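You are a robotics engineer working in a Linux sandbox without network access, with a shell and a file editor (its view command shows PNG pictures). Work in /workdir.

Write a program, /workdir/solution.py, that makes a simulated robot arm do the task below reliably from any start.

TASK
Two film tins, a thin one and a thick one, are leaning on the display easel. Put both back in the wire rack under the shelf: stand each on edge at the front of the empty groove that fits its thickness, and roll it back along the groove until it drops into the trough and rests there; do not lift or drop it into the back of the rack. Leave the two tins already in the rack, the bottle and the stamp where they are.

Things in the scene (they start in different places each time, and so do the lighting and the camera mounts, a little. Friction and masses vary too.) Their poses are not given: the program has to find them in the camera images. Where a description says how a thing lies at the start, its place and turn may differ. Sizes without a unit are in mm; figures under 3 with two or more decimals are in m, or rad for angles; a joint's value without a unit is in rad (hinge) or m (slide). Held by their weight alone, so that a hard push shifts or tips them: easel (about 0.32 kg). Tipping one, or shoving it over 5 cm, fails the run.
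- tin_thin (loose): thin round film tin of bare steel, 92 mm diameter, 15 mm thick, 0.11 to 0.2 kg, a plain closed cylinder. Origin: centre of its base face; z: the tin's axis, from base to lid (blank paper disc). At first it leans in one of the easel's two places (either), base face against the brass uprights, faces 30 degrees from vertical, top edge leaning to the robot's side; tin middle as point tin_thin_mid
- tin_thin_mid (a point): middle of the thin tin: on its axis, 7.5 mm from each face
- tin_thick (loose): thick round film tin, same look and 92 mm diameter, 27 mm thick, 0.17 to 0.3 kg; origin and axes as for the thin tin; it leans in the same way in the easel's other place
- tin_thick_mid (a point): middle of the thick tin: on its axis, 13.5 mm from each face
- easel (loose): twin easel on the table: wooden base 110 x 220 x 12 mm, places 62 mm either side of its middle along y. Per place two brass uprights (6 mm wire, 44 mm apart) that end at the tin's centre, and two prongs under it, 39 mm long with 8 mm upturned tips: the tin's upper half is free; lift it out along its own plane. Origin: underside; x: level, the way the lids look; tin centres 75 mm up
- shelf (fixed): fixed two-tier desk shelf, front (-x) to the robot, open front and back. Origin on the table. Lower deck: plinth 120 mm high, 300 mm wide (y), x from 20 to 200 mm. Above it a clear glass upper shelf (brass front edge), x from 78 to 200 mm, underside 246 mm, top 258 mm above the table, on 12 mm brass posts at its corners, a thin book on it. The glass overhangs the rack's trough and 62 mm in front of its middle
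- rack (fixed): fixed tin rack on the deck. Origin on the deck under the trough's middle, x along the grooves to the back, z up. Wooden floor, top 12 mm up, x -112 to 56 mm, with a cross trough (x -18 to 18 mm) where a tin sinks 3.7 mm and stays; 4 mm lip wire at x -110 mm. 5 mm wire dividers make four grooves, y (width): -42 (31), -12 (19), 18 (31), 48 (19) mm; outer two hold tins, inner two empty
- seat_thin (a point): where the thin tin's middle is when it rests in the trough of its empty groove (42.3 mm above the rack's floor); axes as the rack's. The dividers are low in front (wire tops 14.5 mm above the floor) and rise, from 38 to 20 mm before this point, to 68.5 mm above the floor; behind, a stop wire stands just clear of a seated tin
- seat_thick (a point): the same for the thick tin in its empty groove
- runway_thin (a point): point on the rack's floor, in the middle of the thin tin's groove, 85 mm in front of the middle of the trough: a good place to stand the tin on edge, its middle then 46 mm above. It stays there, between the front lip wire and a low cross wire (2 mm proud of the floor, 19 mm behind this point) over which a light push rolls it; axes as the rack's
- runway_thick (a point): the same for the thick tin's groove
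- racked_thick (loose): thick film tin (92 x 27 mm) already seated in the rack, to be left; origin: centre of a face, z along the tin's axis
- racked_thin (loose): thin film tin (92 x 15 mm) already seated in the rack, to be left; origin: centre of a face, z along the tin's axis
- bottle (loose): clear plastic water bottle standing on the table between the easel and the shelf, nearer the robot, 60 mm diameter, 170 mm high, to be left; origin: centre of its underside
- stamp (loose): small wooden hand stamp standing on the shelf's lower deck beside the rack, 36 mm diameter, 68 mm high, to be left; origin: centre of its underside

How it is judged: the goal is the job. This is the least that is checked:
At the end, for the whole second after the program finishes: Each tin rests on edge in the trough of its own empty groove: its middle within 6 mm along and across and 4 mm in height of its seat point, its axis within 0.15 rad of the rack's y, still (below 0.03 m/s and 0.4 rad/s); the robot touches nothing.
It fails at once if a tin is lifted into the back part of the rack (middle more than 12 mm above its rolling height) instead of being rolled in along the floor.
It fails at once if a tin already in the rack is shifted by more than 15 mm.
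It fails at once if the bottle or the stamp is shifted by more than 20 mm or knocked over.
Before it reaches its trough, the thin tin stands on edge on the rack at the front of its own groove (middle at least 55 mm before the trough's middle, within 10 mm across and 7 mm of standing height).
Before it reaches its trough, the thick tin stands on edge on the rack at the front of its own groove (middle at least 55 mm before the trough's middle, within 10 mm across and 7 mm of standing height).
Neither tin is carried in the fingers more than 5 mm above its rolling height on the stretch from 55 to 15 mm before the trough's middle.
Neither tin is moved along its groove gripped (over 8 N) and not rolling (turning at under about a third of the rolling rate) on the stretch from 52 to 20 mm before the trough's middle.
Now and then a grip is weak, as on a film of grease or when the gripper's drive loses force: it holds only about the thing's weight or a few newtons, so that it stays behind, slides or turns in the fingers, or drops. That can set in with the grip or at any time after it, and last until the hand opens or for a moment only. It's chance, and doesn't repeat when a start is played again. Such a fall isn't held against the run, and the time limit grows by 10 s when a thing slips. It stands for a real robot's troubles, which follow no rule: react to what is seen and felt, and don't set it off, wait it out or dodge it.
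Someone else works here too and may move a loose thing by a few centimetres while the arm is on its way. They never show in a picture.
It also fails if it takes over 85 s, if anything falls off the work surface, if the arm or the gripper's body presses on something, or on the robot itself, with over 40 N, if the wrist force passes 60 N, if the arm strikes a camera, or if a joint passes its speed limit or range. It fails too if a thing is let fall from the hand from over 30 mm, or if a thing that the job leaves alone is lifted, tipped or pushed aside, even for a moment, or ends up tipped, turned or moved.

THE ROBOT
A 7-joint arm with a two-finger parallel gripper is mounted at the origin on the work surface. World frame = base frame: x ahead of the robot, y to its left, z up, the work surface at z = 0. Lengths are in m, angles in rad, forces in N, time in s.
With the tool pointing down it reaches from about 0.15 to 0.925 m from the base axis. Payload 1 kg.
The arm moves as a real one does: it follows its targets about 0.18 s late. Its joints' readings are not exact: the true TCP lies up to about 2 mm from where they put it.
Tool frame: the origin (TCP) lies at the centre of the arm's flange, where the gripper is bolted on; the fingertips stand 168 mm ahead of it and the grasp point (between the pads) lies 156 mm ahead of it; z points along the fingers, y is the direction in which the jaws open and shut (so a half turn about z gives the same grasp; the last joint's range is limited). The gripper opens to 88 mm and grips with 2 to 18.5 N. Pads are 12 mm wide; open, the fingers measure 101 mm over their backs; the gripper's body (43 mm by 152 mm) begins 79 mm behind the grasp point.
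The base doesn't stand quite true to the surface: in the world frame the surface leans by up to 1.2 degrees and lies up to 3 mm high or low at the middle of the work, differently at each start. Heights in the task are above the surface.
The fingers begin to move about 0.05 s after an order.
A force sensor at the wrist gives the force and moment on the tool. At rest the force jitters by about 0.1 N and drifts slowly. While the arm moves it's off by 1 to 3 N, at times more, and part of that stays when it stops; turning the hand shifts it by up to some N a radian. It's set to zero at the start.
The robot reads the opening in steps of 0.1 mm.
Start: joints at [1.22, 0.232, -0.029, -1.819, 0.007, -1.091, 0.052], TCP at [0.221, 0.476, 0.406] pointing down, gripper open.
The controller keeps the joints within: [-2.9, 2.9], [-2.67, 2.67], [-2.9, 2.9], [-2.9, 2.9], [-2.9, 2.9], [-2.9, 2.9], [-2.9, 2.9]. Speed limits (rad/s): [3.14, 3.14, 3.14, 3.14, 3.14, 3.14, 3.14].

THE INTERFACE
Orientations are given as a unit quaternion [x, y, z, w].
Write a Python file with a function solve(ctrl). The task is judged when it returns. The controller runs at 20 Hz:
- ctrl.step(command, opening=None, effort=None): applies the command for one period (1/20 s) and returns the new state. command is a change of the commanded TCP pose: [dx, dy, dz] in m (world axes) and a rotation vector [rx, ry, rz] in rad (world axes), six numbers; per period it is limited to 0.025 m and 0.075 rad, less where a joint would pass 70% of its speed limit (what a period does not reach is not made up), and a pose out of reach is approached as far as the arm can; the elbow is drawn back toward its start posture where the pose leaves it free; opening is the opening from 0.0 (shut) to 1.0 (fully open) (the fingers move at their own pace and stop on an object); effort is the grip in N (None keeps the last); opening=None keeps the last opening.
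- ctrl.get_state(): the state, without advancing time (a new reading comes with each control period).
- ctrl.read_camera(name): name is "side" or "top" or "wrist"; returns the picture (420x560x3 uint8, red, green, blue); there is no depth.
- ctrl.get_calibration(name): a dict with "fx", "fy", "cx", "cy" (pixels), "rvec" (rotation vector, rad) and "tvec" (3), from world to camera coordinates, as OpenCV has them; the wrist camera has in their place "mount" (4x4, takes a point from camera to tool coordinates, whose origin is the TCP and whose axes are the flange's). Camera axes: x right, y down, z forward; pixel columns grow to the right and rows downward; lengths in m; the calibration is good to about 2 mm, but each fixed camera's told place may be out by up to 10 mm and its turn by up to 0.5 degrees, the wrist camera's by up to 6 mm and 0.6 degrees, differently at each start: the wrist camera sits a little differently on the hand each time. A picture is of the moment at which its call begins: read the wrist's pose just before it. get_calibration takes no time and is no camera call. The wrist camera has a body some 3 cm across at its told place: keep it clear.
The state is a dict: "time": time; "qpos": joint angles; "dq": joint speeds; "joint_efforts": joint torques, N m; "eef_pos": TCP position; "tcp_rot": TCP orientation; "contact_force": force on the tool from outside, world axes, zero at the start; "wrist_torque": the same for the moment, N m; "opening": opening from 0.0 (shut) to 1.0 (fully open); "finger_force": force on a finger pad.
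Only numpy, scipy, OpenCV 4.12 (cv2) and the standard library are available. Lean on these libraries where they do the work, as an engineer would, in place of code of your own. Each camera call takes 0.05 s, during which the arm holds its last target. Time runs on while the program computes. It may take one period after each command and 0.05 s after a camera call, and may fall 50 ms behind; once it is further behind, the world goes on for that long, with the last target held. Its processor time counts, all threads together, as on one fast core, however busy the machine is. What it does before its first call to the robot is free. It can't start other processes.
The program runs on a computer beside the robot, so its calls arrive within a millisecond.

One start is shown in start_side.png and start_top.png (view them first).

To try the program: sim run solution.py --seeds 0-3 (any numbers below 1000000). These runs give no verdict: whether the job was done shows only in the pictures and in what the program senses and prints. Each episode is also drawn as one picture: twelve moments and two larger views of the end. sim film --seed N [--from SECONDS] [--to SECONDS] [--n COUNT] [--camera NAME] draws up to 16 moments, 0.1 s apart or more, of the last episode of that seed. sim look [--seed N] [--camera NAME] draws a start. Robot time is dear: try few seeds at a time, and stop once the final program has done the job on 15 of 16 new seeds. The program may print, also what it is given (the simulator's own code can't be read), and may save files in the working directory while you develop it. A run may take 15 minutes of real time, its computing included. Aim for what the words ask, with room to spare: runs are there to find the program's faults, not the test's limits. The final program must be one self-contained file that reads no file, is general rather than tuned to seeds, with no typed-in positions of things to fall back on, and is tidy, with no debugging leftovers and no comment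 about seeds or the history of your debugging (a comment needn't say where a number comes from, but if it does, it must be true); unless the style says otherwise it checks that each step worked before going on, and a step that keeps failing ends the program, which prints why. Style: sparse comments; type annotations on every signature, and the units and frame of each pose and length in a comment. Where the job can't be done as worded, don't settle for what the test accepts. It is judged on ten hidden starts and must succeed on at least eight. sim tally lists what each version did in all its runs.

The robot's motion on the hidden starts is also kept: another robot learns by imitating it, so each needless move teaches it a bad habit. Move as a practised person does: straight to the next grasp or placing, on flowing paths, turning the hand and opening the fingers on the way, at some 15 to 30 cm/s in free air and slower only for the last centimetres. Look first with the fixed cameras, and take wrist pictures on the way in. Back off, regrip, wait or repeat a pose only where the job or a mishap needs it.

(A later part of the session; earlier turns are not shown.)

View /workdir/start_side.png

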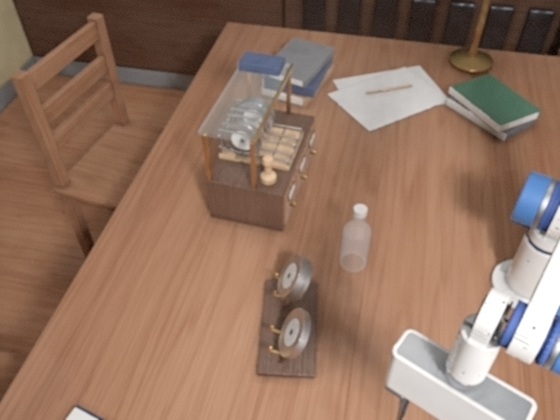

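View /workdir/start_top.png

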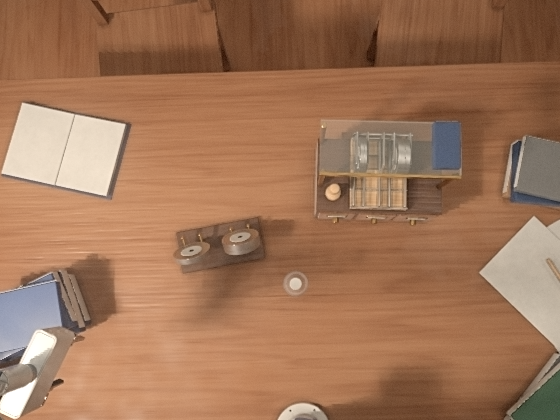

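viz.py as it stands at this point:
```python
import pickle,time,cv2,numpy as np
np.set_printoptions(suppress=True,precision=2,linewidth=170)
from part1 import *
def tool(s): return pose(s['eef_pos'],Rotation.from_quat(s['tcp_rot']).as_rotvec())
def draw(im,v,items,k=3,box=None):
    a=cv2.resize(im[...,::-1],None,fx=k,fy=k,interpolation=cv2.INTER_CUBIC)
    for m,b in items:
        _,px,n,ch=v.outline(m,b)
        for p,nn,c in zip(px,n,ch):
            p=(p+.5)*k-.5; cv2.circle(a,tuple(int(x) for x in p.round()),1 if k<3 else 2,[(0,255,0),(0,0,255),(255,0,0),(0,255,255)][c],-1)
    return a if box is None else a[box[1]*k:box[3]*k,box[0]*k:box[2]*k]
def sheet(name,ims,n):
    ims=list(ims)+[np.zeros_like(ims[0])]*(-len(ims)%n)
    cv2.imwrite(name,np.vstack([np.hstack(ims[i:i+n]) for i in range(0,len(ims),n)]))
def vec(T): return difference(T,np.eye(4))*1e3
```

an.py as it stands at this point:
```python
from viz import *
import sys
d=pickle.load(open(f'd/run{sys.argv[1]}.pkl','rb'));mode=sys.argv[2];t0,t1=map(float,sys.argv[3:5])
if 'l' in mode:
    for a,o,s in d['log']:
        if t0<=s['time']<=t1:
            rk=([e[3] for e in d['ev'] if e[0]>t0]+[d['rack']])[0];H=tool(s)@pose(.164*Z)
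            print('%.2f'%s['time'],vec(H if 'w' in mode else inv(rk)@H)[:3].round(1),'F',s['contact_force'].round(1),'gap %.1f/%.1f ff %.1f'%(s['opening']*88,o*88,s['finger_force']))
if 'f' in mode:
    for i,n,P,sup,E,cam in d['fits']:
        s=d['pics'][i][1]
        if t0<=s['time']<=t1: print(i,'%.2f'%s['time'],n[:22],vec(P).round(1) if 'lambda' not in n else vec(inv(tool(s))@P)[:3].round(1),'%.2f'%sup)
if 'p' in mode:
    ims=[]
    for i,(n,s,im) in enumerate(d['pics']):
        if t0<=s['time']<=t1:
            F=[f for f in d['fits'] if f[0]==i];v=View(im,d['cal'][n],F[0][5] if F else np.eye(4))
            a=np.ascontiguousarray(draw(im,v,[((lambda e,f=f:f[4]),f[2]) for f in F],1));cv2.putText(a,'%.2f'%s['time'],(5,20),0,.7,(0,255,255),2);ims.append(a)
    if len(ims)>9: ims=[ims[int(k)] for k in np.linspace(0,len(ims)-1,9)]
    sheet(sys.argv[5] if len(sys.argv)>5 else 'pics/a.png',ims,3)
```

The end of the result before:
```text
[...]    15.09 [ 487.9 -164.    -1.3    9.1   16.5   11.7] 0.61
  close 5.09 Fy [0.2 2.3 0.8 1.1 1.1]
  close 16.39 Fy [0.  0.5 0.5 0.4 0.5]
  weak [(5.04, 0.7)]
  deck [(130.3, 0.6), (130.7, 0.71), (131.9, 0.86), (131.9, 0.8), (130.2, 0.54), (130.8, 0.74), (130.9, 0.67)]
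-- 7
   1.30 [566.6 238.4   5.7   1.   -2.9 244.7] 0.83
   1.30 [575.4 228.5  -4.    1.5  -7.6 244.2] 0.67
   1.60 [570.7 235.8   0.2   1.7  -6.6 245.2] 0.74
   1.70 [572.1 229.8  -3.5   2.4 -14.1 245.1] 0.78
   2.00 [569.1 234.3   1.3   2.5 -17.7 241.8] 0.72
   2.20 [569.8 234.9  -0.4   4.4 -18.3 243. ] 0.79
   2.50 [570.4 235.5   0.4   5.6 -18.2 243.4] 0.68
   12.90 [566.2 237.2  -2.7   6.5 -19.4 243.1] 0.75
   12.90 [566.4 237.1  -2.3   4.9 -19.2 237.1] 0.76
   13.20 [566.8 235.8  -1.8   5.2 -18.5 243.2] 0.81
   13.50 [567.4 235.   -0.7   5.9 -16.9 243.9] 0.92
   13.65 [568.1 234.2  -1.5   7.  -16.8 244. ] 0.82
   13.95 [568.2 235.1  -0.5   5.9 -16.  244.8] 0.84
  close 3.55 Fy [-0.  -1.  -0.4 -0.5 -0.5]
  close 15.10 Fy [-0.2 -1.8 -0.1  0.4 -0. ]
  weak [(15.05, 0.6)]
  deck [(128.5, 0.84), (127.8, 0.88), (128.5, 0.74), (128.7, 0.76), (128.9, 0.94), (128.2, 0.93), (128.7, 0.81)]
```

```bash
cd /workdir; cat > t7.py <<'E'
from viz import *
import sys
d=pickle.load(open(f'd/run{sys.argv[1]}.pkl','rb'));t0,t1=map(float,sys.argv[2:4]);S=tool(d['pics'][0][1]);H=pose(.164*Z)
rk=([e[3] for e in d['ev'] if e[0]>t0]+[d['rack']])[0]
for a,o,s in d['log']:
    S=moved(S,a)
    if t0<s['time']<t1: print('%.2f'%s['time'],vec(inv(rk)@S@H)[:3].round(1),vec(inv(rk)@tool(s)@H)[:3].round(1),(difference(tool(s),S)[3:]*1e3).round(),s['contact_force'].round(1),abs(s['dq']).max().round(2))
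E
python3 t7.py 7 6.3 8.4; python3 an.py 7 f 5 8 | grep rack_m; python3 t7.py 2 8.3 9.8;python3 an.py 2 f 6 10 | grep rack_m; python3 an.py 3 l 7 8
```

```text
6.35 [-154.9   30.1  117.9] [-162.6   82.8  125.4] [-73.  23. 155.] [-0.5 -1.   0.1] 1.43
6.40 [-152.2   17.   116.6] [-160.4   70.7  124.8] [-74.  22. 158.] [ 0.3 -0.5 -1. ] 1.45
6.45 [-146.3   -3.7  112.8] [-158.2   57.3  124.1] [-89.  22. 181.] [-0.2 -0.3 -0.3] 1.48
6.55 [-142.3  -11.9  109.5] [-152.1   29.9  121.8] [-54.  17. 123.] [-1.  -1.5 -0.7] 1.19
6.60 [-138.4  -15.3  105.7] [-148.9   18.8  120.4] [-41.  13. 100.] [-0.4 -2.4 -0.3] 1.01
6.65 [-134.3  -16.4  101.4] [-145.7    9.7  118.5] [-27.  10.  76.] [-0.3 -1.8  0.3] 0.85
6.70 [-130.1  -16.3   96.8] [-142.2    2.9  116. ] [-15.   7.  56.] [-1.3 -2.1 -0.7] 0.75
6.75 [-121.8  -16.2   87.6] [-138.4   -1.6  112.8] [-6.  4. 40.] [-1.4 -2.6 -0.4] 0.65
6.85 [-117.7  -16.    83. ] [-129.5   -5.3  103.8] [ 4.  2. 29.] [-0.3 -2.2 -0.7] 0.48
6.90 [-110.4  -15.1   74.9] [-125.5   -5.9   99.4] [ 6.  2. 27.] [-0.8 -1.3 -0.8] 0.42
7.00 [-107.6  -14.7   71.8] [-117.1   -6.3   90.4] [ 8.  1. 27.] [-0.6 -1.4 -0.9] 0.33
7.05 [-105.2  -14.5   69.4] [-113.7   -6.    86.4] [ 9.  2. 28.] [-1.5 -1.  -0.4] 0.29
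7.10 [-103.1  -14.5   67.4] [-110.4   -5.9   83. ] [ 9.  1. 29.] [-1.  -1.1 -0.4] 0.29
7.15 [-101.1  -14.7   65.7] [-107.4   -5.7   80.1] [ 9.  1. 29.] [-1.1 -1.5 -0.5] 0.29
7.20 [-97.3 -14.9  62.3] [-104.5   -5.5   77.5] [ 9.  1. 29.] [-1.  -1.5 -0.5] 0.28
7.35 [-95.7 -15.1  60.8] [-97.1  -5.3  70.8] [ 9.  1. 28.] [-0.1 -0.8 -1. ] 0.15
7.40 [-94.4 -15.5  59.3] [-95.8  -5.7  69.5] [ 9.  1. 29.] [-0.8 -1.2 -1. ] 0.14
7.45 [-93.3 -15.8  57.8] [-94.5  -6.1  68.4] [ 9.  0. 28.] [-0.8 -1.4 -0.8] 0.16
7.50 [-92.1 -16.   56.2] [-93.2  -6.4  67.1] [ 9. -0. 27.] [-1.1 -1.4 -0.7] 0.19
7.55 [-90.9 -16.2  54.3] [-92.   -6.7  65.7] [ 9. -0. 25.] [-0.9 -1.6 -0.6] 0.21
7.60 [-89.6 -16.3  52.4] [-90.7  -6.8  64.2] [ 9. -0. 25.] [-0.6 -0.8 -0.4] 0.22
7.65 [-88.5 -16.3  50.5] [-89.5  -7.   62.5] [ 9.  0. 24.] [-0.4 -1.  -1. ] 0.23
7.70 [-87.6 -16.3  48.7] [-88.1  -7.2  60.8] [ 9.  1. 23.] [-0.7 -1.  -0.6] 0.24
7.75 [-87.  -16.3  47. ] [-86.8  -7.4  59.1] [ 8.  1. 23.] [-0.6 -1.1 -1.1] 0.24
7.80 [-86.7 -16.3  45.5] [-85.3  -7.5  57.6] [ 8.  0. 24.] [-0.6 -1.1 -0.5] 0.23
7.85 [-86.5 -16.3  44.2] [-83.3  -8.3  57.3] [ 7. -3. 23.] [-1.7 -0.8  7.4] 0.21
7.90 [-83.3  -8.3  57.3] [-81.8  -9.   57.2] [-1. -3. -0.] [-2.7 -0.9 10.3] 0.19
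7.95 [-83.3  -8.3  57.3] [-82.   -7.7  55.8] [0. 1. 5.] [-1.1 -1.6  0.5] 0.18
8.00 [-83.3  -8.3  57.3] [-82.1  -5.   56.1] [ 3.  4. 11.] [-0.9 -1.5  0.6] 0.16
8.05 [-83.9  -8.4  57. ] [-82.   -2.7  57.4] [ 6.  5. 17.] [-1.  -1.4  0.3] 0.15
8.10 [-85.8  -8.8  56.2] [-81.6  -1.3  59.1] [ 7.  4. 22.] [-1.  -1.1  0.2] 0.14
8.15 [-89.5  -9.4  54.6] [-81.2  -0.6  60.6] [ 8.  2. 26.] [-1.1 -1.3  0.1] 0.14
8.20 [-95.  -10.2  52.3] [-81.3  -0.4  61.7] [ 9.  0. 29.] [-0.5 -1.4  0.1] 0.13
8.25 [-101.7  -11.2   49.4] [-82.9  -0.6  61.6] [ 9. -2. 32.] [-0.4 -1.9  0.5] 0.14
8.30 [-109.   -12.1   46.2] [-86.5  -1.   60.4] [10. -2. 33.] [-0.3 -1.7  0.6] 0.22
8.35 [-116.3  -13.    43. ] [-91.6  -1.6  58.1] [10. -2. 34.] [ 0.4 -1.8 -0.5] 0.28
8 5.85 rack_model [ 638.3 -212.5  128.6   -0.5   -0.   -43.5] 0.50
9 6.15 rack_model [ 636.3 -187.5  129.2   -1.1    0.2  -77.4] 0.79
10 6.45 rack_model [ 635.9 -185.1  127.9   -1.7    0.3  -66.2] 0.76
11 6.75 rack_model [ 635.2 -183.2  128.4   -1.8    0.4  -69.5] 0.72
12 6.90 rack_model [ 635.4 -182.3  128.5   -1.9    0.6  -62.5] 0.60
13 7.20 rack_model [ 635.3 -182.3  128.8   -1.8    0.6  -61.5] 0.68
14 7.25 rack_model [ 635.2 -182.1  128.8   -1.8    0.7  -59.3] 0.59
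8.31 [-106.2   22.7   66.3] [-110.    12.8   87.1] [-31.   5. -33.] [-1.  -0.1 -3.4] 0.23
8.36 [-104.1   22.9   64.2] [-106.4   13.    83.7] [-32.   5. -34.] [-1.4 -0.5 -2.9] 0.2
8.41 [-102.3   23.1   62.3] [-103.2   13.3   80.8] [-32.   4. -34.] [-0.6 -0.5 -2.9] 0.2
8.46 [-98.5  23.1  58.9] [-100.4   13.6   78.2] [-31.   4. -36.] [-0.2 -0.9 -3. ] 0.2
8.61 [-97.   23.2  57.3] [-93.3  14.1  71.8] [-28.   5. -34.] [-0.7 -0.8 -3.4] 0.11
8.66 [-96.1  23.5  55.7] [-92.1  14.4  70.4] [-29.   4. -34.] [-0.8 -0.5 -3. ] 0.11
8.71 [-95.2  23.6  54.2] [-91.   14.8  69.2] [-29.   3. -33.] [-0.9 -0.6 -3.3] 0.13
8.76 [-94.2  23.8  52.4] [-89.8  15.2  68. ] [-29.   3. -33.] [-0.8 -0.5 -3.1] 0.15
8.81 [-93.3  23.9  50.6] [-88.6  15.3  66.8] [-29.   3. -32.] [-0.8 -0.9 -2.5] 0.17
8.86 [-92.2  24.   48.5] [-87.5  15.4  65.2] [-29.   3. -31.] [-1.2 -0.6 -2.6] 0.18
8.91 [-91.2  23.9  46.7] [-86.5  15.5  63.5] [-28.   4. -31.] [-1.1 -0.6 -2.7] 0.18
8.96 [-90.4  23.9  44.9] [-85.6  15.5  61.5] [-27.   5. -31.] [-1.4 -0.5 -3.1] 0.19
9.01 [-89.8  23.9  43.2] [-84.6  15.6  59.6] [-27.   5. -30.] [-1.5 -0.4 -2.6] 0.19
9.06 [-89.5  23.9  41.7] [-83.7  15.6  57.7] [-27.   6. -29.] [-0.9 -0.7 -2.5] 0.2
9.11 [-89.3  23.9  40.4] [-83.   15.6  55.9] [-27.   6. -29.] [-1.1 -0.6 -2.8] 0.19
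9.16 [-89.2  23.9  39.3] [-82.4  15.6  54.2] [-27.   6. -29.] [-0.9 -1.  -3.2] 0.19
9.21 [-89.2  23.9  38.4] [-82.   15.6  52.8] [-27.   6. -29.] [-0.8 -0.6 -3.3] 0.19
9.26 [-89.2  23.9  37.5] [-81.7  15.6  51.4] [-27.   6. -29.] [-0.8 -0.4 -3.2] 0.18
9.31 [-89.2  23.9  36.6] [-81.6  15.6  50.2] [-27.   6. -29.] [-0.9 -0.6 -2.8] 0.18
9.36 [-89.2  23.9  35.7] [-81.4  15.7  49.2] [-27.   6. -29.] [-0.9 -0.4 -2.4] 0.17
9.41 [-89.2  23.9  34.7] [-81.4  15.7  48.3] [-27.   6. -29.] [-1.1 -0.3 -2.6] 0.17
9.46 [-89.2  23.9  33.8] [-80.8  15.9  48. ] [-26.   5. -28.] [-1.7 -1.   1.5] 0.17
9.51 [-80.8  15.9  48. ] [-80.2  16.1  48. ] [ 0. -1. -0.] [-2.  -0.7  1.3] 0.15
9.56 [-80.8  15.9  48. ] [-79.6  14.6  48.6] [-5.  1. -4.] [-1.1 -0.8 -0.5] 0.28
9.61 [-80.8  15.9  48. ] [-77.4  12.5  51.5] [-11.   2. -12.] [-1.  -1.3 -0.3] 0.26
9.66 [-81.5  15.9  47.8] [-74.9  11.4  54.7] [-16.   1. -18.] [-0.3 -0.9  0.2] 0.19
9.71 [-83.6  16.2  47. ] [-73.4  10.5  56.9] [-20.   1. -23.] [-0.3 -1.   0.2] 0.12
9.76 [-87.8  16.7  45.5] [-73.2   9.6  57.7] [-24.   1. -28.] [-1.  -0.7 -0. ] 0.12
9 7.21 rack_model [641.2 173.9 132.7   1.6  -0.4 -92.7] 0.94
10 7.51 rack_model [641.6 173.6 131.9   2.4  -0.3 -92. ] 0.84
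11 7.71 rack_model [ 641.4  172.4  131.9    2.8   -0.2 -101.3] 0.75
12 8.01 rack_model [642.1 171.3 131.8   2.6  -0.1 -99.4] 0.66
13 8.16 rack_model [642.6 171.4 131.7   2.5   0.  -93. ] 0.60
14 8.46 rack_model [642.1 171.4 132.1   2.3   0.1 -92.1] 0.70
15 8.51 rack_model [642.3 171.4 132.1   2.1   0.2 -91.4] 0.60
7.01 [-117.2   -0.6   91.1] F [ 0.9 -0.9 -2. ] gap 14.9/0.0 ff 18.5
7.06 [-114.    -1.7   86.9] F [ 0.5 -0.8 -1.6] gap 14.9/0.0 ff 18.5
7.11 [-111.4   -2.8   83.2] F [ 0.6 -0.6 -1.9] gap 14.9/0.0 ff 18.5
7.16 [-108.9   -3.9   80.2] F [ 0.1 -0.9 -2. ] gap 14.9/0.0 ff 18.5
7.21 [-106.6   -4.7   77.5] F [ 0.2 -0.5 -1.7] gap 14.9/0.0 ff 18.5
7.36 [-99.7  -6.   71.3] F [ 0.  -0.8 -1.9] gap 14.9/0.0 ff 18.5
7.41 [-98.   -6.6  70.2] F [ 0.  -0.7 -1.9] gap 14.9/0.0 ff 18.5
7.46 [-96.5  -7.2  69.1] F [-0.2 -0.7 -1.6] gap 14.9/0.0 ff 18.5
7.51 [-94.8  -7.7  68. ] F [ 0.5 -0.8 -1.8] gap 14.9/0.0 ff 18.5
7.56 [-93.2  -8.   66.6] F [ 0.4 -1.  -1.7] gap 14.9/0.0 ff 18.5
7.61 [-91.8  -8.3  65. ] F [-0.2 -0.8 -1.4] gap 14.9/0.0 ff 18.5
7.66 [-90.3  -8.7  63.4] F [-0.2 -1.  -1.6] gap 14.9/0.0 ff 18.5
7.71 [-88.2  -9.5  62.5] F [-0.3 -1.2  2.7] gap 14.9/0.0 ff 18.5
7.76 [-86.9 -10.7  61.2] F [-0.1 -3.1 -0.7] gap 14.9/35.0 ff 18.5
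7.81 [-86.4  -8.   60.4] F [-0.1 -2.5 -0.4] gap 18.9/35.0 ff 0.0
7.86 [-85.8  -2.5  62. ] F [-0.4 -1.4 -0.4] gap 26.4/35.0 ff 0.2
7.91 [-85.3   2.5  64.4] F [-0.4 -0.8  0.4] gap 32.0/35.0 ff 0.1
7.96 [-85.1   6.   66.4] F [-0.  -0.6  0.5] gap 34.0/35.0 ff 0.0
```

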